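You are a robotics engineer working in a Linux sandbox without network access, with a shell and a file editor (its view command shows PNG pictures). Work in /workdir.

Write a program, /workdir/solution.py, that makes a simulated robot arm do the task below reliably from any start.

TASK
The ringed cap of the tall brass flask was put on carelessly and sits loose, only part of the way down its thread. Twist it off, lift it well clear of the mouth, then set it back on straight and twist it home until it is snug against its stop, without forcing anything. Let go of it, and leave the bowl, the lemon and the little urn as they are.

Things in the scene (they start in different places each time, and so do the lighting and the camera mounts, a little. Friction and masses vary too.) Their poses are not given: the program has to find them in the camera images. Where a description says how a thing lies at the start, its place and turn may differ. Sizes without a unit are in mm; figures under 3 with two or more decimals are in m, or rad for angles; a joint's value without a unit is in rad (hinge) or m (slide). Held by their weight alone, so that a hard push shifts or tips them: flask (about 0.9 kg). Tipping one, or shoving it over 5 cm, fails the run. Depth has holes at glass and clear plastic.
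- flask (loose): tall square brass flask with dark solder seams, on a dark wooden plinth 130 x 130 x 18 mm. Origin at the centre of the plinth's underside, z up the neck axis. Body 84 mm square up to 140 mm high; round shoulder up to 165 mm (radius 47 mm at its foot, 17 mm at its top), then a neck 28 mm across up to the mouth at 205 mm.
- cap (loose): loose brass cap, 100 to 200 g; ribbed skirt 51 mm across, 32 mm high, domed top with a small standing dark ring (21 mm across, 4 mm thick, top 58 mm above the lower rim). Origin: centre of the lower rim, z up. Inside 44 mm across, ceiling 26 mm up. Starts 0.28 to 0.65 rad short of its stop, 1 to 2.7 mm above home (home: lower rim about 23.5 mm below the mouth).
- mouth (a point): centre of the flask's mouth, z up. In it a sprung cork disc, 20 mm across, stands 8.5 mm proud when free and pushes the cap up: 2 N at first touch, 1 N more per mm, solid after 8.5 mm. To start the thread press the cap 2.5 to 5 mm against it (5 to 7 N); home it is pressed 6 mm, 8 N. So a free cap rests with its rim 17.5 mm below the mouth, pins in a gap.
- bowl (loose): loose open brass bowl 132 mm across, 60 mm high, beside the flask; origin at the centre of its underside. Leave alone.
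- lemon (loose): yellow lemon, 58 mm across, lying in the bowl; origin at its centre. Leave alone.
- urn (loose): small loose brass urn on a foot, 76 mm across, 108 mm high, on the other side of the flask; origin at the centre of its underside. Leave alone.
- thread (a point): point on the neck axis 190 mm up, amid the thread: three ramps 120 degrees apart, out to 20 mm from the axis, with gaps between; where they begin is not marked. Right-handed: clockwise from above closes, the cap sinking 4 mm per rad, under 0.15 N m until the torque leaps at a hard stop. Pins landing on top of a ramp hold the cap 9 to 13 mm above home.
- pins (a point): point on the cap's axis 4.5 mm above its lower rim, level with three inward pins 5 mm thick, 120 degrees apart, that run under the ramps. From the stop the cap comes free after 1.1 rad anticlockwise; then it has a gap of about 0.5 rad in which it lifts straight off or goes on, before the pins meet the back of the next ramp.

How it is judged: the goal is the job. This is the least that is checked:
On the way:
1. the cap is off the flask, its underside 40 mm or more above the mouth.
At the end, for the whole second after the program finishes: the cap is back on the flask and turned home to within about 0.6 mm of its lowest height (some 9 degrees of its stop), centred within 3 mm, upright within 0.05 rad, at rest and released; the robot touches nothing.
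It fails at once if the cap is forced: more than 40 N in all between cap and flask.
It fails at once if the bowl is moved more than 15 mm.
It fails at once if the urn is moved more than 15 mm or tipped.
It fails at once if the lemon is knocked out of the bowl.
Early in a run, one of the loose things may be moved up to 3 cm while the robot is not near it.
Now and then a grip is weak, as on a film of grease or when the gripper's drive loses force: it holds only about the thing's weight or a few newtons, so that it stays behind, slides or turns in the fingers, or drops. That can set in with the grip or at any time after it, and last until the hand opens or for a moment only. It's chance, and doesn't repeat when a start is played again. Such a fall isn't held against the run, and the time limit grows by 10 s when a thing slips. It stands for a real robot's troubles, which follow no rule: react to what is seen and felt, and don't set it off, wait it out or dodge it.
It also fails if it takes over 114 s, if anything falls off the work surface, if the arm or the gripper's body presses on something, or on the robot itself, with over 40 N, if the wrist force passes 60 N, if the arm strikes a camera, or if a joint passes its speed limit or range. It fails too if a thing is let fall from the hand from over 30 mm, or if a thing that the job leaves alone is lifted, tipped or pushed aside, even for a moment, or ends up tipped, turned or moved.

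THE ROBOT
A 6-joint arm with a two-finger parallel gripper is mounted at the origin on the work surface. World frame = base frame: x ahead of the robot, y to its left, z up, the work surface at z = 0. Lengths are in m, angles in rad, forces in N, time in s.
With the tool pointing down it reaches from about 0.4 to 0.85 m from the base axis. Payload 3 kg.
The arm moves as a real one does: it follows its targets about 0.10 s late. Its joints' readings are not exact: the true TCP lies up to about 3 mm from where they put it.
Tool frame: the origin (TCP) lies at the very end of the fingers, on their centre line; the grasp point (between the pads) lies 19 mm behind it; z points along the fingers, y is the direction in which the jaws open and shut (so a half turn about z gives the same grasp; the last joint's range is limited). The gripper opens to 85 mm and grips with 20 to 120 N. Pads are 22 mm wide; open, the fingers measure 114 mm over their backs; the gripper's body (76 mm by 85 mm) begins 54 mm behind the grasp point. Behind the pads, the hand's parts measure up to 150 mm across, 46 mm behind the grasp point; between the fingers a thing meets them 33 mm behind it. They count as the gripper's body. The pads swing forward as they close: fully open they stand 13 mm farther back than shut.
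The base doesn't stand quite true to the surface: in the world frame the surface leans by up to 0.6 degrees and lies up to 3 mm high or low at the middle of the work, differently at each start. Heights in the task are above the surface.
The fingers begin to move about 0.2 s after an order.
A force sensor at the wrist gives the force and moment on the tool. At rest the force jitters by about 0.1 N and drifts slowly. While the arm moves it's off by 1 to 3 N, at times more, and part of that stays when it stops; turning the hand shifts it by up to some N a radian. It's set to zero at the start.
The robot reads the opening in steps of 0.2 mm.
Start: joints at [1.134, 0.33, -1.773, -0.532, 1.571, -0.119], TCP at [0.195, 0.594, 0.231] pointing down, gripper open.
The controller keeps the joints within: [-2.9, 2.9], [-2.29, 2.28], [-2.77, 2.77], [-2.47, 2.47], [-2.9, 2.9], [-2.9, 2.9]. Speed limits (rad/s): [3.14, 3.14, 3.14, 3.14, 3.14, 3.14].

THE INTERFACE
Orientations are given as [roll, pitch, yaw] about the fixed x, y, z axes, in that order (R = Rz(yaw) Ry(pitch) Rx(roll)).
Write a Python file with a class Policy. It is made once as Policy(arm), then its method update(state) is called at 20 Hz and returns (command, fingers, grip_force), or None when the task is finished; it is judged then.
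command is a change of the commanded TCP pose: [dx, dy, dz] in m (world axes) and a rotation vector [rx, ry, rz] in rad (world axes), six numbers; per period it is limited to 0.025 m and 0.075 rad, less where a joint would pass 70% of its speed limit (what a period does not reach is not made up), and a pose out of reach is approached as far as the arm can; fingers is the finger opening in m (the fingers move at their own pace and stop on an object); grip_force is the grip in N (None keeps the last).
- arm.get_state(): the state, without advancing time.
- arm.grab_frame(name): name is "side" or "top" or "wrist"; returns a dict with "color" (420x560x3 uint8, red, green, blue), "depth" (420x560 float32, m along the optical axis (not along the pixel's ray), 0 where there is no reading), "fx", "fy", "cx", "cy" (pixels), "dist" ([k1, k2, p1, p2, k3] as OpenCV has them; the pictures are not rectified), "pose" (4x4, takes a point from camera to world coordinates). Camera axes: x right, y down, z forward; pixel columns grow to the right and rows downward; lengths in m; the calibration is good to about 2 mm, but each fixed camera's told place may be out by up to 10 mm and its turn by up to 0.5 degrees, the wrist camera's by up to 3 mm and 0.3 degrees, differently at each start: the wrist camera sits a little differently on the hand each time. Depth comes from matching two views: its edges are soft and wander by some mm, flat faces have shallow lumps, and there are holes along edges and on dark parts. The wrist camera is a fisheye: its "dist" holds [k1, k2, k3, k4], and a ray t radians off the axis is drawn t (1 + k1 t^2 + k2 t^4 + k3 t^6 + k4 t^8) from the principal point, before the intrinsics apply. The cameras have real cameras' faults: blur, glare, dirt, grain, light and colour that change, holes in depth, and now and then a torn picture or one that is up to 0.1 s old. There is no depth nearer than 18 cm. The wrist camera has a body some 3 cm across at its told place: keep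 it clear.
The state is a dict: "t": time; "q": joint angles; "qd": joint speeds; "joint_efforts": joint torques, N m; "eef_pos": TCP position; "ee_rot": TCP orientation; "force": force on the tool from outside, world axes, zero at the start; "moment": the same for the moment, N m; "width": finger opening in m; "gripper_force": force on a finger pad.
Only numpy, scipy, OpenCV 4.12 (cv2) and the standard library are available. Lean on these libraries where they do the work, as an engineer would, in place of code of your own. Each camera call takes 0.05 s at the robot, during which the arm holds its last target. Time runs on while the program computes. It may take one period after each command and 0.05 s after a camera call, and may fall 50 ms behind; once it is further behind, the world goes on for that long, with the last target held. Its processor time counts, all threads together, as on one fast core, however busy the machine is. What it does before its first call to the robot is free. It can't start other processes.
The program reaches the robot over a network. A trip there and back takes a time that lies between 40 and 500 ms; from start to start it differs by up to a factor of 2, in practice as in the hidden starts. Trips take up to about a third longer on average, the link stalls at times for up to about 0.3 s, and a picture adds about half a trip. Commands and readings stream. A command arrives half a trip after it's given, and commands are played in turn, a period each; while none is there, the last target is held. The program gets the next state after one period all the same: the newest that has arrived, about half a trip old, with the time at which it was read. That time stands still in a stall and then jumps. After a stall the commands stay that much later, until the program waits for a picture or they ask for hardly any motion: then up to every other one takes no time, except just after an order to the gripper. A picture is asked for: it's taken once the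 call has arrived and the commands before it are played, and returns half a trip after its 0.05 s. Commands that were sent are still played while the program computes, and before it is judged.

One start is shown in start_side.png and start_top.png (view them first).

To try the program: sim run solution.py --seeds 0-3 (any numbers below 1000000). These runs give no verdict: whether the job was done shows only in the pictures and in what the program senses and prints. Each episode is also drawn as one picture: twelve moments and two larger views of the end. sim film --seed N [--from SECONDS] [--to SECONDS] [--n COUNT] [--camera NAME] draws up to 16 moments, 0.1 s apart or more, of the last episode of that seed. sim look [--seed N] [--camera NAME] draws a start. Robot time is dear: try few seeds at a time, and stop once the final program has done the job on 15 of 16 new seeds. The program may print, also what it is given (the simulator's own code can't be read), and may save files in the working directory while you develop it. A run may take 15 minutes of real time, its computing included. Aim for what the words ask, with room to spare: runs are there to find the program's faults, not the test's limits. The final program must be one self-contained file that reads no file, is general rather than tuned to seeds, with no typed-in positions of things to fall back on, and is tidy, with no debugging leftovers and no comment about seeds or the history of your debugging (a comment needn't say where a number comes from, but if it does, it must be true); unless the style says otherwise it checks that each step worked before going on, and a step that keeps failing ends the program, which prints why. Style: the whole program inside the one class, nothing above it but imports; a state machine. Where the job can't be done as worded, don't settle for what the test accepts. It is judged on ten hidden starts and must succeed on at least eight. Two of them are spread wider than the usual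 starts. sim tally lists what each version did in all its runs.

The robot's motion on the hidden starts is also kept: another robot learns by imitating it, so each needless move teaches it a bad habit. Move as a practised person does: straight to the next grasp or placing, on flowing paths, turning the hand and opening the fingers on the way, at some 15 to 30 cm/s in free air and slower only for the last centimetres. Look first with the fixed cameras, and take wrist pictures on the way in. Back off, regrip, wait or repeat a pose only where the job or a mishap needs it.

View /workdir/start_side.png

View /workdir/start_top.png

```bash
cd /workdir; ls -la; sim --help; sim run --help; sim look --help; sim film --help; nproc; python3 -c "import matplotlib; print('mpl')"
```

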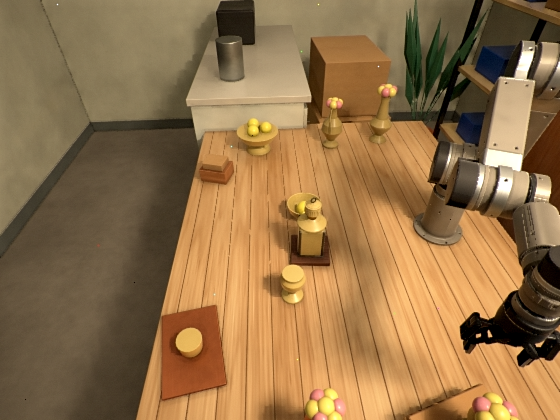

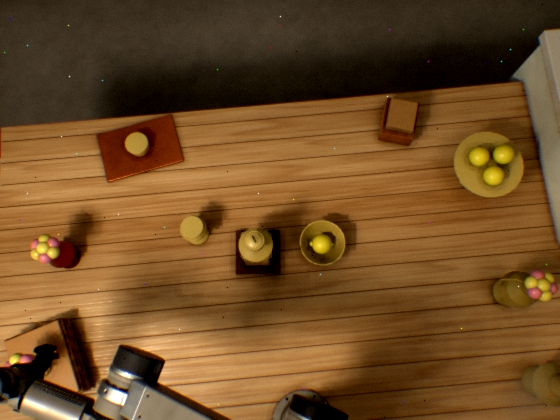

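```text
total 676
drwxr-xr-x  3 agent agent   4096 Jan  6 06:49 .
drwxr-xr-x 23 root  root    4096 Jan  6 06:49 ..
drwxr-xr-x  2 agent agent   4096 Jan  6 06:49 pics
-rw-r--r--  1 agent agent 341577 Jan  1  1970 start_side.png
-rw-r--r--  1 agent agent 335315 Jan  1  1970 start_top.png
usage: sim [-h] {run,look,film,tally} ...

positional arguments:
  {run,look,film,tally}

options:
  -h, --help            show this help message and exit
usage: sim run [-h] [--seeds SEEDS] [--film] program

positional arguments:
  program

options:
  -h, --help     show this help message and exit
  --seeds SEEDS
  --film
usage: sim look [-h] [--seed SEED] [--camera CAMERA]

options:
  -h, --help       show this help message and exit
  --seed SEED
  --camera CAMERA
usage: sim film [-h] [--seed SEED] [--from START] [--to STOP] [--n N]
                [--camera CAMERA]

options:
  -h, --help       show this help message and exit
  --seed SEED
  --from START
  --to STOP
  --n N
  --camera CAMERA
4
Traceback (most recent call last):
  File "<string>", line 1, in <module>
    import matplotlib; print('mpl')
    ^^^^^^^^^^^^^^^^^
ModuleNotFoundError: No module named 'matplotlib'
```

```bash
cd /workdir; mkdir -p dev data; cat > dev/cap.py <<'E'
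import numpy as np, pickle, time, os
class Policy:
    def __init__(s, arm):
        s.arm=arm; s.n=0
    def update(s, st):
        if s.n==0:
            print(st)
            d={}
            for c in ('top','side','wrist','top','side'):
                f=s.arm.grab_frame(c); d.setdefault(c,[]).append(f)
                print(c, s.arm.get_state()['t'], {k:v for k,v in f.items() if k not in('color','depth')})
            d['st']=st
            pickle.dump(d,open('/workdir/data/s_%d.pkl'%int(time.time()*1000),'wb'))
        s.n+=1
        print(st['t'])
        if s.n>5: return None
        return np.zeros(6),0.085,None
E
sim run dev/cap.py --seeds 0-3; ls data pics
```

```text
seed 0: ran (4.84 s)
  peaks (forces smoothed over 0.04 s; joint_speed as a share of its limit): {'wrist_N': 0.03, 'joint_speed': 0.0}
  printed:
    {'t': 0.0, 'q': array([ 1.13400157,  0.33037408, -1.77324224, -0.53166433,  1.57080182,
           -0.11905182]), 'qd': array([ 1.19186777e-03, -9.30661697e-04, -2.72827564e-03, -1.32178742e-03,
           -1.66224982e-03,  5.17828050e-05]), 'joint_efforts': array([-5.63366515e-02, -4.95016821e+01,  2.80274128e+01, -5.63683618e+00,
           -1.04383288e-02,  2.29755648e-03]), 'eef_pos': array([0.19520694, 0.59349523, 0.23075332]), 'ee_rot': array([-3.14144994e+00,  1.14683748e-03,  1.25305347e+00]), 'force': array([0., 0., 0.]), 'moment': array([-5.91533104e-05, -8.32305976e-04,  5.03470541e-04]), 'gripper_force': 0.0, 'width': 0.085456}
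    top 0.4167 {'fx': 535.85, 'fy': 535.85, 'cx': 279.5, 'cy': 207.28333333333333, 'dist': array([0.0297, 0.    , 0.    , 0.    , 0.    ]), 'pose': array([[-0.02316167, -0.97401991,  0.22527482,  0.25035431],
           [-0.99969851,  0.02440215,  0.0027233 ,  0.00739685],
           [-0.00814974, -0.22514383, -0.97429145,  1.57122032],
           [ 0.        ,  0.        ,  0.        ,  1.        ]])}
    side 1.0333 {'fx': 344.40875, 'fy': 343.95374999999996, 'cx': 277.53999999999996, 'cy': 210.83, 'dist': array([-0.04968,  0.05976, -0.0006 ,  0.00123, -0.02101]), 'pose': array([[-0.9997117 , -0.00536759, -0.02340304,  0.60680869],
           [ 0.01414225,  0.65605013, -0.75458481,  0.8763577 ],
           [ 0.01940387, -0.75469823, -0.65578508,  0.88460113],
           [ 0.        ,  0.        ,  0.        ,  1.        ]])}
    wrist 1.6417 {'fx': 366.8875, 'fy': 366.625, 'cx': 279.5, 'cy': 209.5, 'dist': array([-0.012,  0.   ,  0.   ,  0.   ]), 'pose': array([[ 9.49841529e-01, -3.01279862e-01, -8.38541295e-02,
             2.08035324e-01],
           [-3.12730744e-01, -9.15694413e-01, -2.52394976e-01,
             6.60910619e-01],
           [-7.43234191e-04,  2.65958994e-01, -9.63984056e-01,
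             3.72835911e-01],
           [ 0.00000000e+00,  0.00000000e+00,  0.00000000e+00,
             1.00000000e+00]])}
    top 2.3167 {'fx': 535.85, 'fy': 535.85, 'cx': 279.5, 'cy': 207.28333333333333, 'dist': array([0.0297, 0.    , 0.    , 0.    , 0.    ]), 'pose': array([[-0.02316167, -0.97401991,  0.22527482,  0.25035431],
           [-0.99969851,  0.02440215,  0.0027233 ,  0.00739685],
           [-0.00814974, -0.22514383, -0.97429145,  1.57122032],
           [ 0.        ,  0.        ,  0.        ,  1.        ]])}
    side 2.925 {'fx': 344.40875, 'fy': 343.95374999999996, 'cx': 277.53999999999996, 'cy': 210.83, 'dist': array([-0.04968,  0.05976, -0.0006 ,  0.00123, -0.02101]), 'pose': array([[-0.9997117 , -0.00536759, -0.02340304,  0.60680869],
           [ 0.01414225,  0.65605013, -0.75458481,  0.8763577 ],
           [ 0.01940387, -0.75469823, -0.65578508,  0.88460113],
           [ 0.        ,  0.        ,  0.        ,  1.        ]])}
    0.0
    2.975
    3.025
    3.0333
    3.0833
    3.1333
seed 1: ran (4.17 s)
  peaks (forces smoothed over 0.04 s; joint_speed as a share of its limit): {'wrist_N': 0.03, 'joint_speed': 0.0}
  printed:
    {'t': 0.0, 'q': array([ 1.13414776,  0.33039549, -1.77327758, -0.53168786,  1.57080966,
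           -0.11898772]), 'qd': array([-0.00045138,  0.00029157, -0.00231517,  0.00048165,  0.00294197,
            0.00203605]), 'joint_efforts': array([-3.19418831e-01, -4.92144926e+01,  2.81509217e+01, -5.64304068e+00,
           -8.52996422e-03,  5.35928659e-03]), 'eef_pos': array([0.19511463, 0.5935161 , 0.23072772]), 'ee_rot': array([-3.14143829e+00,  1.17889748e-03,  1.25313556e+00]), 'force': array([0., 0., 0.]), 'moment': array([0.0096469 , 0.0064309 , 0.00363506]), 'gripper_force': 0.0, 'width': 0.085456}
    top 0.325 {'fx': 535.85, 'fy': 535.85, 'cx': 279.5, 'cy': 207.28333333333333, 'dist': array([0.0297, 0.    , 0.    , 0.    , 0.    ]), 'pose': array([[-0.03438527, -0.97412381,  0.22338411,  0.24078101],
           [-0.99934021,  0.03612892,  0.00372209,  0.02909496],
           [-0.0116964 , -0.22310874, -0.97472339,  1.58911089],
           [ 0.        ,  0.        ,  0.        ,  1.        ]])}
    side 0.85 {'fx': 344.40875, 'fy': 343.95374999999996, 'cx': 277.53999999999996, 'cy': 210.83, 'dist': array([-0.04968,  0.05976, -0.0006 ,  0.00123, -0.02101]), 'pose': array([[-0.99882142,  0.03657251, -0.03190958,  0.6137197 ],
           [ 0.0480648 ,  0.65389653, -0.75505569,  0.89567012],
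           [-0.00674872, -0.75569953, -0.65488371,  0.89115119],
           [ 0.        ,  0.        ,  0.        ,  1.        ]])}
    wrist 1.3333 {'fx': 366.8875, 'fy': 366.625, 'cx': 279.5, 'cy': 209.5, 'dist': array([-0.012,  0.   ,  0.   ,  0.   ]), 'pose': array([[ 9.49879631e-01, -3.01167839e-01, -8.38249307e-02,
             2.07953236e-01],
           [-3.12614990e-01, -9.15730961e-01, -2.52405776e-01,
             6.60935997e-01],
           [-7.44582205e-04,  2.65960035e-01, -9.63983768e-01,
             3.72832826e-01],
           [ 0.00000000e+00,  0.00000000e+00,  0.00000000e+00,
             1.00000000e+00]])}
    top 1.85 {'fx': 535.85, 'fy': 535.85, 'cx': 279.5, 'cy': 207.28333333333333, 'dist': array([0.0297, 0.    , 0.    , 0.    , 0.    ]), 'pose': array([[-0.03438527, -0.97412381,  0.22338411,  0.24078101],
           [-0.99934021,  0.03612892,  0.00372209,  0.02909496],
           [-0.0116964 , -0.22310874, -0.97472339,  1.58911089],
           [ 0.        ,  0.        ,  0.        ,  1.        ]])}
    side 2.3 {'fx': 344.40875, 'fy': 343.95374999999996, 'cx': 277.53999999999996, 'cy': 210.83, 'dist': array([-0.04968,  0.05976, -0.0006 ,  0.00123, -0.02101]), 'pose': array([[-0.99882142,  0.03657251, -0.03190958,  0.6137197 ],
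           [ 0.0480648 ,  0.65389653, -0.75505569,  0.89567012],
           [-0.00674872, -0.75569953, -0.65488371,  0.89115119],
           [ 0.        ,  0.        ,  0.        ,  1.        ]])}
    0.0
    2.35
    2.425
    2.475
    2.5167
    2.5667
seed 2: ran (3.58 s)
  peaks (forces smoothed over 0.04 s; joint_speed as a share of its limit): {'wrist_N': 0.03, 'joint_speed': 0.0}
  printed:
    {'t': 0.0, 'q': array([ 1.13401984,  0.33039716, -1.77326017, -0.53166652,  1.57078208,
           -0.11896865]), 'qd': array([-6.59691702e-04, -8.91775192e-04,  1.68134404e-03, -3.39636147e-05,
            1.27460267e-03, -1.63760338e-03]), 'joint_efforts': array([ 5.69171791e-03, -4.95803181e+01,  2.79999065e+01, -5.63348225e+00,
           -8.79811388e-03, -4.21122421e-03]), 'eef_pos': array([0.19519699, 0.59349013, 0.23073049]), 'ee_rot': array([-3.14146503e+00,  1.18773728e-03,  1.25298858e+00]), 'force': array([0., 0., 0.]), 'moment': array([-0.00014809,  0.00140148,  0.00105685]), 'gripper_force': 0.0, 'width': 0.085456}
    top 0.2667 {'fx': 535.85, 'fy': 535.85, 'cx': 279.5, 'cy': 207.28333333333333, 'dist': array([0.0297, 0.    , 0.    , 0.    , 0.    ]), 'pose': array([[-0.07207653, -0.96998818,  0.23222383,  0.23975752],
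           [-0.99738468,  0.07134679, -0.01155125,  0.0321957 ],
           [-0.00536385, -0.23244906, -0.97259378,  1.59513371],
           [ 0.        ,  0.        ,  0.        ,  1.        ]])}
    side 0.6333 {'fx': 344.40875, 'fy': 343.95374999999996, 'cx': 277.53999999999996, 'cy': 210.83, 'dist': array([-0.04968,  0.05976, -0.0006 ,  0.00123, -0.02101]), 'pose': array([[-0.99999256,  0.003429  , -0.00176745,  0.60210476],
           [ 0.00360207,  0.66595195, -0.74598594,  0.89521358],
           [-0.00138095, -0.74598676, -0.66595935,  0.92006186],
           [ 0.        ,  0.        ,  0.        ,  1.        ]])}
    wrist 1.0083 {'fx': 366.8875, 'fy': 366.625, 'cx': 279.5, 'cy': 209.5, 'dist': array([-0.012,  0.   ,  0.   ,  0.   ]), 'pose': array([[ 9.49829468e-01, -3.01315149e-01, -8.38639560e-02,
             2.08057061e-01],
           [-3.12767373e-01, -9.15682746e-01, -2.52391914e-01,
             6.60906928e-01],
           [-7.43270277e-04,  2.65959187e-01, -9.63984003e-01,
             3.72828947e-01],
           [ 0.00000000e+00,  0.00000000e+00,  0.00000000e+00,
             1.00000000e+00]])}
    top 1.45 {'fx': 535.85, 'fy': 535.85, 'cx': 279.5, 'cy': 207.28333333333333, 'dist': array([0.0297, 0.    , 0.    , 0.    , 0.    ]), 'pose': array([[-0.07207653, -0.96998818,  0.23222383,  0.23975752],
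           [-0.99738468,  0.07134679, -0.01155125,  0.0321957 ],
           [-0.00536385, -0.23244906, -0.97259378,  1.59513371],
           [ 0.        ,  0.        ,  0.        ,  1.        ]])}
    side 1.7583 {'fx': 344.40875, 'fy': 343.95374999999996, 'cx': 277.53999999999996, 'cy': 210.83, 'dist': array([-0.04968,  0.05976, -0.0006 ,  0.00123, -0.02101]), 'pose': array([[-0.99999256,  0.003429  , -0.00176745,  0.60210476],
           [ 0.00360207,  0.66595195, -0.74598594,  0.89521358],
           [-0.00138095, -0.74598676, -0.66595935,  0.92006186],
           [ 0.        ,  0.        ,  0.        ,  1.        ]])}
    0.0
    1.8333
    1.8833
    1.9333
    1.9833
    2.0417
seed 3: ran (4.36 s)
  peaks (forces smoothed over 0.04 s; joint_speed as a share of its limit): {'wrist_N': 0.02, 'joint_speed': 0.0}
  printed:
    {'t': 0.0, 'q': array([ 1.13383696,  0.33039289, -1.77328456, -0.53166953,  1.57083929,
           -0.1190007 ]), 'qd': array([-1.23054489e-03,  1.20826196e-03,  9.82196598e-05,  1.85688621e-03,
           -3.28700275e-04, -1.04479814e-03]), 'joint_efforts': array([ 3.46023370e-01, -4.95786337e+01,  2.29426217e+01, -5.62846072e+00,
            2.69793098e-03, -8.08569287e-04]), 'eef_pos': array([0.19529014, 0.59345216, 0.23072158]), 'ee_rot': array([-3.14140616e+00,  1.19792416e-03,  1.25283775e+00]), 'force': array([0., 0., 0.]), 'moment': array([-0.00759447,  0.0011895 ,  0.00578945]), 'gripper_force': 0.0, 'width': 0.085456}
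    top 0.3833 {'fx': 535.85, 'fy': 535.85, 'cx': 279.5, 'cy': 207.28333333333333, 'dist': array([0.0297, 0.    , 0.    , 0.    , 0.    ]), 'pose': array([[ 0.07368867, -0.97390922,  0.21464114,  0.23931022],
           [-0.99724801, -0.0737177 ,  0.00788075,  0.02212984],
           [ 0.00814772, -0.21463117, -0.97666119,  1.59070366],
           [ 0.        ,  0.        ,  0.        ,  1.        ]])}
    side 0.8917 {'fx': 344.40875, 'fy': 343.95374999999996, 'cx': 277.53999999999996, 'cy': 210.83, 'dist': array([-0.04968,  0.05976, -0.0006 ,  0.00123, -0.02101]), 'pose': array([[-0.99983162,  0.01443701, -0.01132712,  0.57737973],
           [ 0.01788505,  0.62856831, -0.77754871,  0.90642466],
           [-0.00410562, -0.77762038, -0.62872068,  0.8800487 ],
           [ 0.        ,  0.        ,  0.        ,  1.        ]])}
    wrist 1.4333 {'fx': 366.8875, 'fy': 366.625, 'cx': 279.5, 'cy': 209.5, 'dist': array([-0.012,  0.   ,  0.   ,  0.   ]), 'pose': array([[ 9.49779619e-01, -3.01461460e-01, -8.39027058e-02,
             2.08165138e-01],
           [-3.12918721e-01, -9.15634576e-01, -2.52379076e-01,
             6.60871181e-01],
           [-7.41653587e-04,  2.65959230e-01, -9.63983993e-01,
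             3.72834347e-01],
           [ 0.00000000e+00,  0.00000000e+00,  0.00000000e+00,
             1.00000000e+00]])}
    top 1.975 {'fx': 535.85, 'fy': 535.85, 'cx': 279.5, 'cy': 207.28333333333333, 'dist': array([0.0297, 0.    , 0.    , 0.    , 0.    ]), 'pose': array([[ 0.07368867, -0.97390922,  0.21464114,  0.23931022],
           [-0.99724801, -0.0737177 ,  0.00788075,  0.02212984],
           [ 0.00814772, -0.21463117, -0.97666119,  1.59070366],
           [ 0.        ,  0.        ,  0.        ,  1.        ]])}
    side 2.4917 {'fx': 344.40875, 'fy': 343.95374999999996, 'cx': 277.53999999999996, 'cy': 210.83, 'dist': array([-0.04968,  0.05976, -0.0006 ,  0.00123, -0.02101]), 'pose': array([[-0.99983162,  0.01443701, -0.01132712,  0.57737973],
           [ 0.01788505,  0.62856831, -0.77754871,  0.90642466],
           [-0.00410562, -0.77762038, -0.62872068,  0.8800487 ],
           [ 0.        ,  0.        ,  0.        ,  1.        ]])}
    0.0
    2.525
    2.575
    2.625
    2.65
    2.7
seed 0 drawn, picture: /workdir/pics/film_4_0.png
seed 1 drawn, picture: /workdir/pics/film_4_1.png
seed 2 drawn, picture: /workdir/pics/film_4_2.png
seed 3 drawn, picture: /workdir/pics/film_4_3.png
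4 run
data:
s_1799218230271.pkl
s_1799218231006.pkl
s_1799218231339.pkl
s_1799218231525.pkl

pics:
film_4_0.png
film_4_1.png
film_4_2.png
film_4_3.png
```

```bash
cd /workdir; cat > dev/v.py <<'E'
import numpy as np,cv2,pickle,glob
def cloud(f,fish=False):
    h,w=f['depth'].shape
    K=np.array([[f['fx'],0,f['cx']],[0,f['fy'],f['cy']],[0,0,1]])
    u,v=np.meshgrid(np.arange(w),np.arange(h)); p=np.stack([u,v],-1).reshape(-1,1,2).astype(np.float64)
    r=(cv2.fisheye.undistortPoints(p,K,f['dist']) if fish else cv2.undistortPoints(p,K,f['dist'])).reshape(h,w,2)
    P=np.dstack([r,np.ones((h,w))])*f['depth'][...,None]
    P=P@f['pose'][:3,:3].T+f['pose'][:3,3]; P[f['depth']<=0]=np.nan
    return P
def zc(P,lo=-0.02,hi=0.28):
    z=P[...,2]; im=cv2.applyColorMap(np.clip((np.nan_to_num(z)-lo)/(hi-lo)*255,0,255).astype(np.uint8),cv2.COLORMAP_TURBO); im[np.isnan(z)]=0; return im
if __name__=='__main__':
    rows=[]
    for fn in sorted(glob.glob('data/s_*.pkl')):
        d=pickle.load(open(fn,'rb')); row=[]
        for c in ('top','side'):
            f=d[c][0]; P=cloud(f)
            row+=[f['color'][130:330,170:400,::-1],zc(P)[130:330,170:400]]
        rows.append(np.hstack(row))
    cv2.imwrite('pics/a.png',cv2.resize(np.vstack(rows),None,fx=1.7,fy=1.7))
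    f=d['wrist'][0]; cv2.imwrite('pics/b.png',np.hstack([f['color'][...,::-1],zc(cloud(f,True))]))
E
python3 dev/v.py
```

View /workdir/pics/a.png

View /workdir/pics/b.png

View /workdir/pics/film_4_0.png

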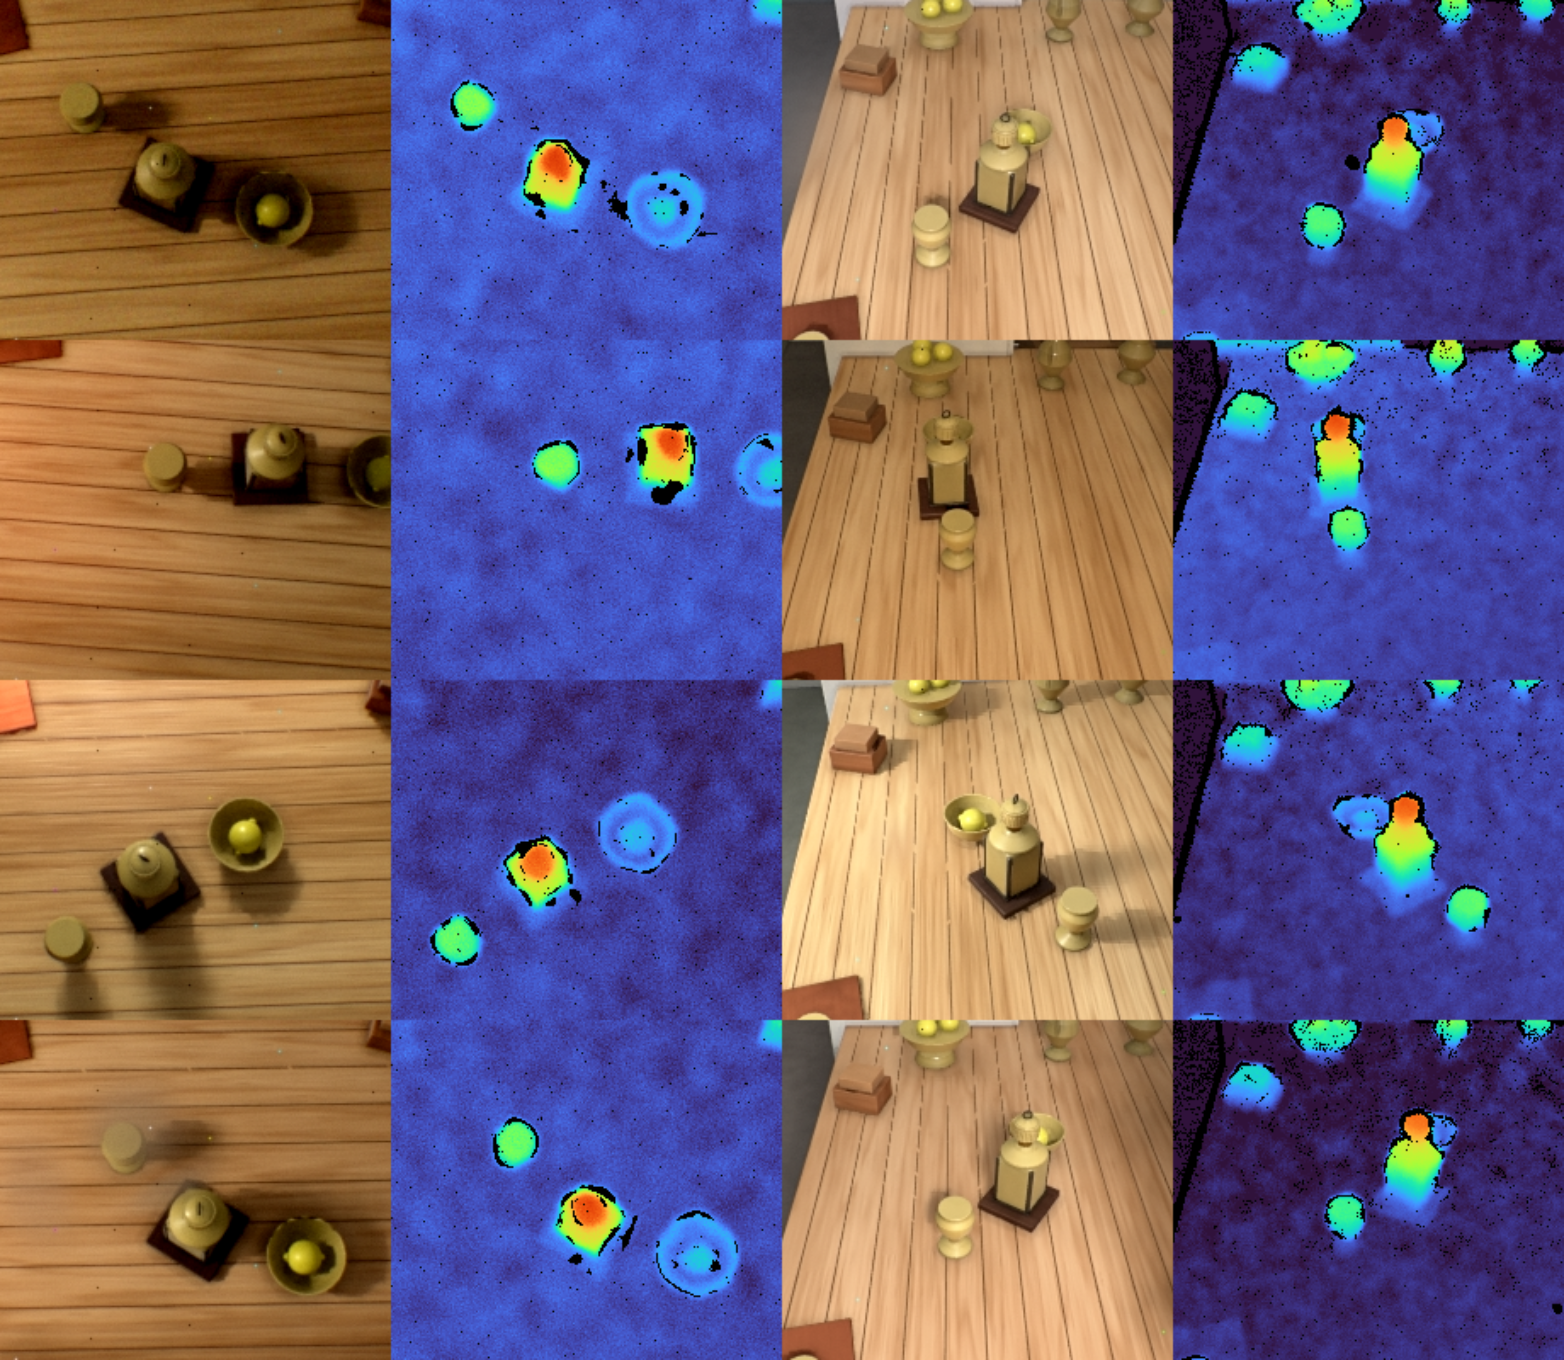

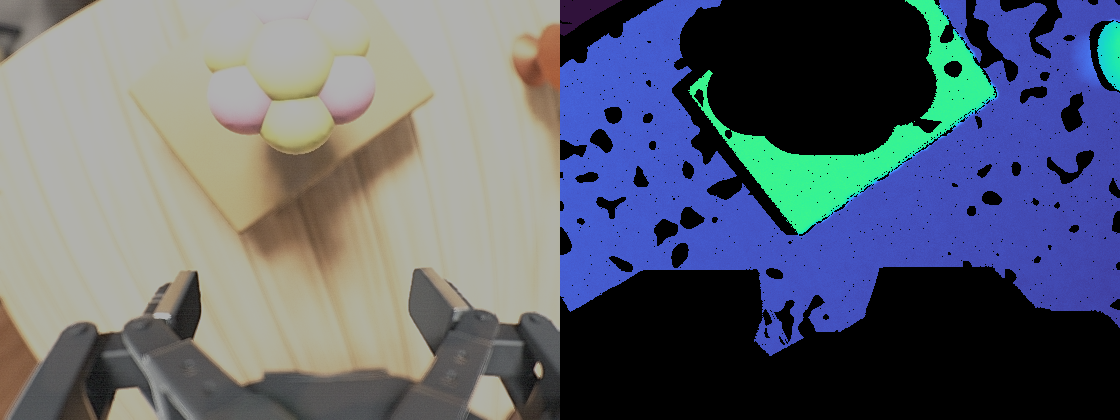

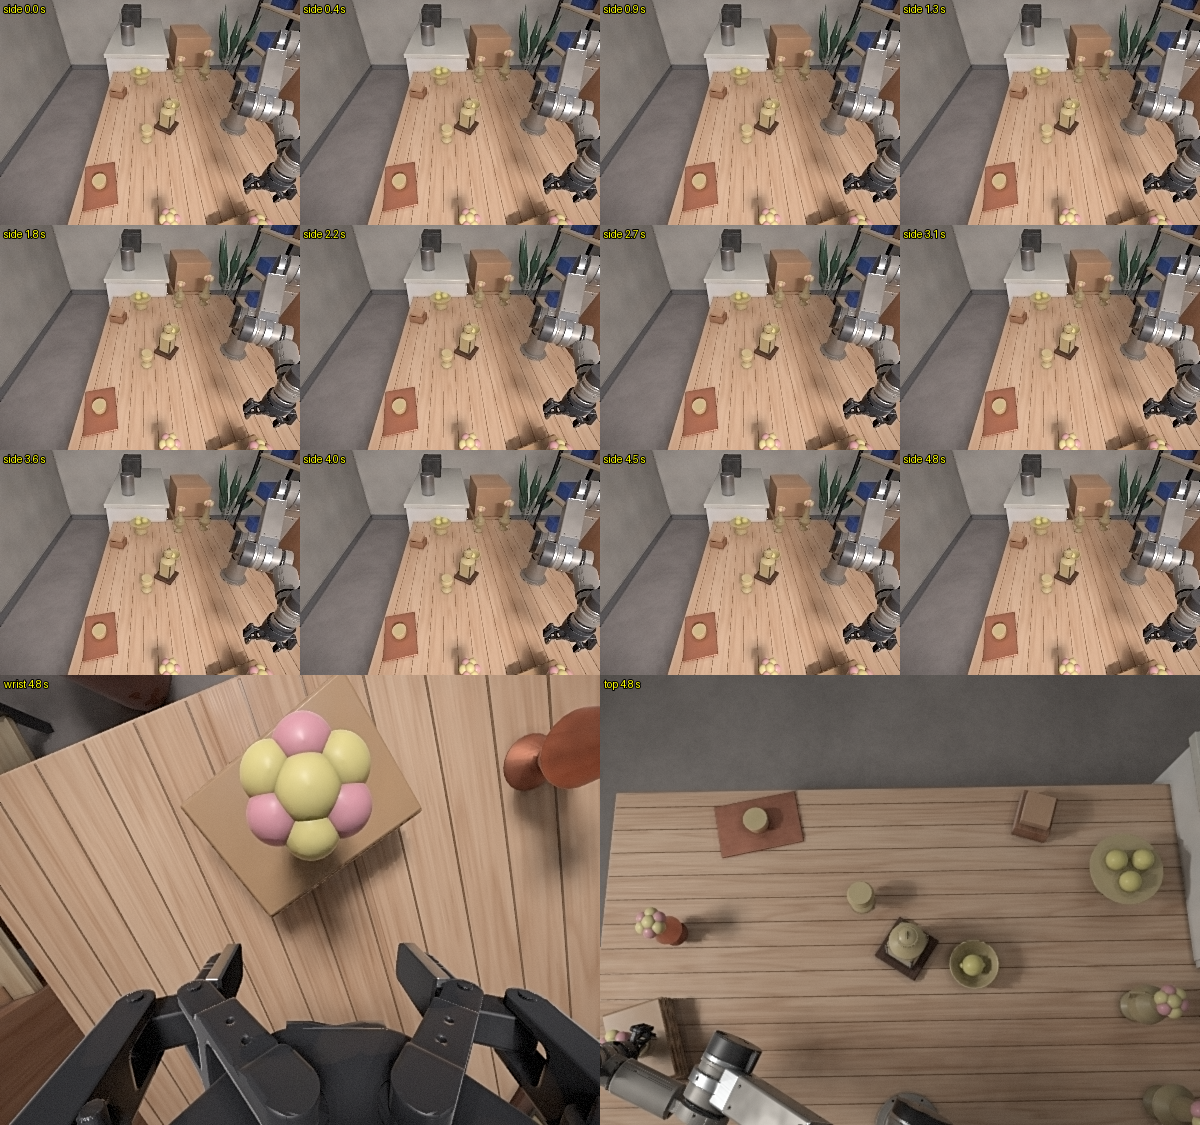

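```bash
cd /workdir; cat > dev/v2.py <<'E'
from v import *
from scipy.spatial.transform import Rotation as R
rows=[]
for fn in sorted(glob.glob('data/s_*.pkl')):
    d=pickle.load(open(fn,'rb')); row=[]
    for c in ('top','side'):
        f=d[c][0]; P=cloud(f); row.append(zc(P))
        m=(P[...,2]>0.195)&(P[...,2]<0.3)
        n,l,st,_=cv2.connectedComponentsWithStats(m.astype(np.uint8))
        for i in range(1,n):
            if st[i,4]>40:
                Q=P[l==i]; print(c,st[i,4],np.median(Q,0).round(3),np.percentile(Q[:,2],95).round(3),Q.std(0).round(3))
    rows.append(np.hstack(row)); print()
    T=np.eye(4);T[:3,:3]=R.from_euler('xyz',d['st']['ee_rot']).as_matrix();T[:3,3]=d['st']['eef_pos']
    print((np.linalg.inv(T)@d['wrist'][0]['pose']).round(4))
cv2.imwrite('pics/a.png',np.vstack(rows[:2]))
E
python3 dev/v2.py
```

View /workdir/pics/a.png

```text
top 256 [0.52  0.052 0.223] 0.235 [0.013 0.011 0.011]
top 154 [0.525 0.637 0.199] 0.205 [0.01  0.011 0.003]
top 578 [ 0.309 -0.609  0.236] 0.245 [0.016 0.018 0.013]
top 62 [0.249 0.574 0.284] 0.299 [0.007 0.006 0.022]
top 122 [0.253 0.669 0.23 ] 0.266 [0.004 0.018 0.019]
top 80 [0.081 0.033 0.267] 0.298 [0.018 0.01  0.03 ]
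top 69 [ 0.073 -0.059  0.259] 0.295 [0.009 0.018 0.031]
side 1701 [ 0.065 -2.24   0.251] 0.295 [0.357 0.023 0.03 ]
side 604 [-0.841 -2.245  0.253] 0.294 [0.121 0.019 0.03 ]
side 2795 [ 2.028 -2.224  0.247] 0.295 [0.485 0.176 0.03 ]
side 52 [-1.226 -2.228  0.232] 0.257 [0.04  0.021 0.02 ]
side 403 [ 0.778 -1.672  0.258] 0.297 [0.07  0.059 0.028]
side 157 [-0.293 -1.399  0.237] 0.284 [0.025 0.028 0.027]
side 1678 [ 0.126 -1.23   0.224] 0.232 [0.105 0.156 0.009]
side 79 [-0.408 -1.273  0.212] 0.25 [0.023 0.019 0.017]
side 156 [-0.527 -1.177  0.249] 0.292 [0.027 0.034 0.029]
side 440 [ 0.814 -1.014  0.246] 0.295 [0.038 0.027 0.031]
side 284 [-0.596 -1.037  0.249] 0.28 [0.024 0.05  0.026]
side 138 [ 0.077 -0.635  0.24 ] 0.253 [0.018 0.018 0.016]
side 108 [ 0.319 -0.597  0.21 ] 0.22 [0.017 0.02  0.007]
side 169 [-0.51  -0.306  0.217] 0.254 [0.008 0.016 0.019]
side 249 [0.101 0.029 0.265] 0.298 [0.008 0.018 0.024]
side 139 [0.529 0.072 0.209] 0.216 [0.011 0.012 0.006]
side 271 [0.26  0.587 0.287] 0.298 [0.011 0.007 0.019]
side 335 [0.164 0.619 0.28 ] 0.298 [0.013 0.006 0.02 ]
side 610 [0.24  0.674 0.219] 0.229 [0.018 0.01  0.007]

[[-3.000e-04 -9.643e-01 -2.648e-01  6.790e-02]
 [ 1.000e+00 -1.000e-04 -7.000e-04 -8.900e-03]
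 [ 6.000e-04 -2.648e-01  9.643e-01 -1.422e-01]
 [ 0.000e+00  0.000e+00  0.000e+00  1.000e+00]]
top 225 [ 0.597 -0.108  0.219] 0.232 [0.012 0.011 0.011]
top 103 [0.245 0.661 0.229] 0.288 [0.004 0.026 0.026]
top 79 [0.238 0.57  0.282] 0.298 [0.008 0.008 0.022]
top 665 [ 0.298 -0.616  0.239] 0.248 [0.017 0.019 0.013]
top 59 [0.074 0.03  0.282] 0.297 [0.018 0.01  0.014]
top 48 [ 0.085 -0.026  0.263] 0.296 [0.004 0.011 0.03 ]
side 479 [-0.954 -2.448  0.254] 0.296 [0.127 0.022 0.03 ]
side 4334 [ 1.626 -0.89   0.247] 0.295 [0.131 0.745 0.03 ]
side 1452 [ 0.024 -2.458  0.253] 0.295 [0.364 0.021 0.031]
side 592 [-1.219 -1.914  0.254] 0.296 [0.012 0.181 0.029]
side 90 [ 0.859 -1.675  0.291] 0.299 [0.083 0.137 0.034]
side 2699 [ 0.721 -1.195  0.199] 0.274 [0.162 0.357 0.024]
side 1960 [ 0.103 -1.181  0.25 ] 0.259 [0.112 0.162 0.018]
side 189 [-0.329 -1.391  0.246] 0.294 [0.027 0.049 0.029]
side 148 [-0.432 -1.27   0.235] 0.28 [0.02  0.017 0.026]
side 112 [-0.548 -1.188  0.246] 0.293 [0.03  0.037 0.028]
side 167 [-0.614 -1.061  0.249] 0.295 [0.006 0.027 0.03 ]
side 155 [ 0.505 -0.913  0.197] 0.202 [0.032 0.045 0.002]
side 180 [ 0.055 -0.637  0.256] 0.276 [0.016 0.024 0.026]
side 122 [ 0.306 -0.593  0.233] 0.245 [0.016 0.023 0.014]
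side 479 [-0.527 -0.306  0.24 ] 0.292 [0.006 0.027 0.03 ]
side 134 [0.092 0.025 0.272] 0.297 [0.006 0.01  0.022]
side 163 [ 0.602 -0.081  0.215] 0.227 [0.013 0.016 0.009]
side 175 [0.252 0.588 0.292] 0.299 [0.009 0.005 0.017]
side 214 [0.157 0.617 0.27 ] 0.299 [0.008 0.007 0.021]
side 449 [0.229 0.669 0.218] 0.226 [0.016 0.008 0.007]

[[-3.000e-04 -9.643e-01 -2.648e-01  6.790e-02]
 [ 1.000e+00 -1.000e-04 -6.000e-04 -8.900e-03]
 [ 6.000e-04 -2.648e-01  9.643e-01 -1.422e-01]
 [ 0.000e+00  0.000e+00  0.000e+00  1.000e+00]]
top 245 [0.48  0.098 0.211] 0.22 [0.012 0.011 0.007]
top 597 [ 0.296 -0.595  0.229] 0.239 [0.017 0.018 0.011]
top 54 [0.236 0.592 0.285] 0.299 [0.005 0.006 0.022]
top 181 [0.234 0.687 0.225] 0.251 [0.006 0.019 0.016]
top 217 [0.07  0.017 0.271] 0.298 [0.015 0.038 0.027]
side 523 [-0.873 -2.24   0.254] 0.296 [0.118 0.028 0.03 ]
side 323 [-1.362 -2.235  0.233] 0.287 [0.108 0.026 0.028]
side 1693 [ 0.092 -2.248  0.247] 0.295 [0.353 0.025 0.031]
side 4097 [ 1.616 -0.871  0.247] 0.295 [0.149 0.716 0.03 ]
side 287 [ 0.744 -1.686  0.264] 0.296 [0.071 0.03  0.029]
side 200 [-0.321 -1.388  0.252] 0.293 [0.026 0.03  0.029]
side 1904 [ 0.119 -1.196  0.248] 0.256 [0.11  0.153 0.017]
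side 200 [-0.431 -1.281  0.237] 0.288 [0.025 0.032 0.028]
side 104 [-0.551 -1.195  0.244] 0.294 [0.018 0.025 0.032]
side 369 [-0.613 -1.035  0.243] 0.294 [0.011 0.05  0.033]
side 441 [ 0.791 -1.025  0.247] 0.296 [0.036 0.02  0.03 ]
side 182 [ 0.061 -0.636  0.258] 0.275 [0.016 0.019 0.025]
side 94 [ 0.301 -0.607  0.226] 0.236 [0.014 0.016 0.011]
side 515 [-0.527 -0.286  0.233] 0.29 [0.006 0.031 0.029]
side 253 [0.087 0.024 0.271] 0.297 [0.011 0.018 0.025]
side 169 [0.491 0.094 0.213] 0.221 [0.012 0.013 0.007]
side 224 [0.249 0.579 0.286] 0.299 [0.011 0.006 0.018]
side 261 [0.151 0.611 0.281] 0.298 [0.011 0.007 0.021]
side 1201 [0.232 0.68  0.22 ] 0.228 [0.019 0.015 0.007]

[[-3.000e-04 -9.643e-01 -2.648e-01  6.790e-02]
 [ 1.000e+00 -1.000e-04 -6.000e-04 -8.900e-03]
 [ 6.000e-04 -2.648e-01  9.643e-01 -1.422e-01]
 [ 0.000e+00  0.000e+00  0.000e+00  1.000e+00]]
top 275 [ 0.473 -0.003  0.219] 0.229 [0.012 0.012 0.01 ]
top 589 [ 0.302 -0.61   0.234] 0.244 [0.016 0.016 0.012]
top 126 [0.246 0.584 0.281] 0.299 [0.014 0.01  0.019]
top 145 [0.257 0.672 0.233] 0.279 [0.005 0.017 0.021]
top 166 [0.086 0.032 0.272] 0.298 [0.014 0.021 0.026]
top 45 [ 0.067 -0.633  0.212] 0.232 [0.007 0.005 0.012]
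side 2889 [ 2.049 -1.978  0.248] 0.294 [0.317 0.494 0.03 ]
side 1328 [ 0.077 -2.361  0.251] 0.295 [0.353 0.02  0.03 ]
side 81 [-0.595 -2.363  0.271] 0.293 [0.035 0.035 0.015]
side 514 [-0.9   -2.359  0.252] 0.294 [0.127 0.02  0.029]
side 144 [-1.342 -2.361  0.232] 0.282 [0.071 0.036 0.028]
side 363 [ 0.783 -1.701  0.255] 0.295 [0.074 0.093 0.027]
side 169 [-0.32  -1.415  0.243] 0.291 [0.026 0.049 0.03 ]
side 1552 [ 0.109 -1.233  0.228] 0.237 [0.106 0.157 0.01 ]
side 113 [-0.427 -1.292  0.239] 0.291 [0.019 0.021 0.027]
side 145 [-0.553 -1.202  0.25 ] 0.297 [0.03  0.036 0.032]
side 415 [ 0.796 -1.037  0.249] 0.295 [0.035 0.015 0.03 ]
side 380 [-0.623 -1.033  0.249] 0.296 [0.014 0.054 0.031]
side 148 [ 0.061 -0.65   0.25 ] 0.263 [0.017 0.017 0.018]
side 70 [ 0.302 -0.608  0.212] 0.22 [0.012 0.016 0.007]
side 131 [-0.538 -0.323  0.213] 0.248 [0.014 0.016 0.017]
side 290 [0.081 0.019 0.271] 0.297 [0.01  0.021 0.024]
side 126 [ 0.466 -0.004  0.207] 0.213 [0.012 0.011 0.005]
side 264 [0.247 0.58  0.287] 0.298 [0.01  0.008 0.018]
side 351 [0.143 0.613 0.287] 0.298 [0.016 0.007 0.021]
side 409 [0.224 0.661 0.219] 0.226 [0.016 0.007 0.007]

[[-3.000e-04 -9.643e-01 -2.649e-01  6.790e-02]
 [ 1.000e+00 -2.000e-04 -7.000e-04 -8.900e-03]
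 [ 6.000e-04 -2.649e-01  9.643e-01 -1.422e-01]
 [ 0.000e+00  0.000e+00  0.000e+00  1.000e+00]]
```

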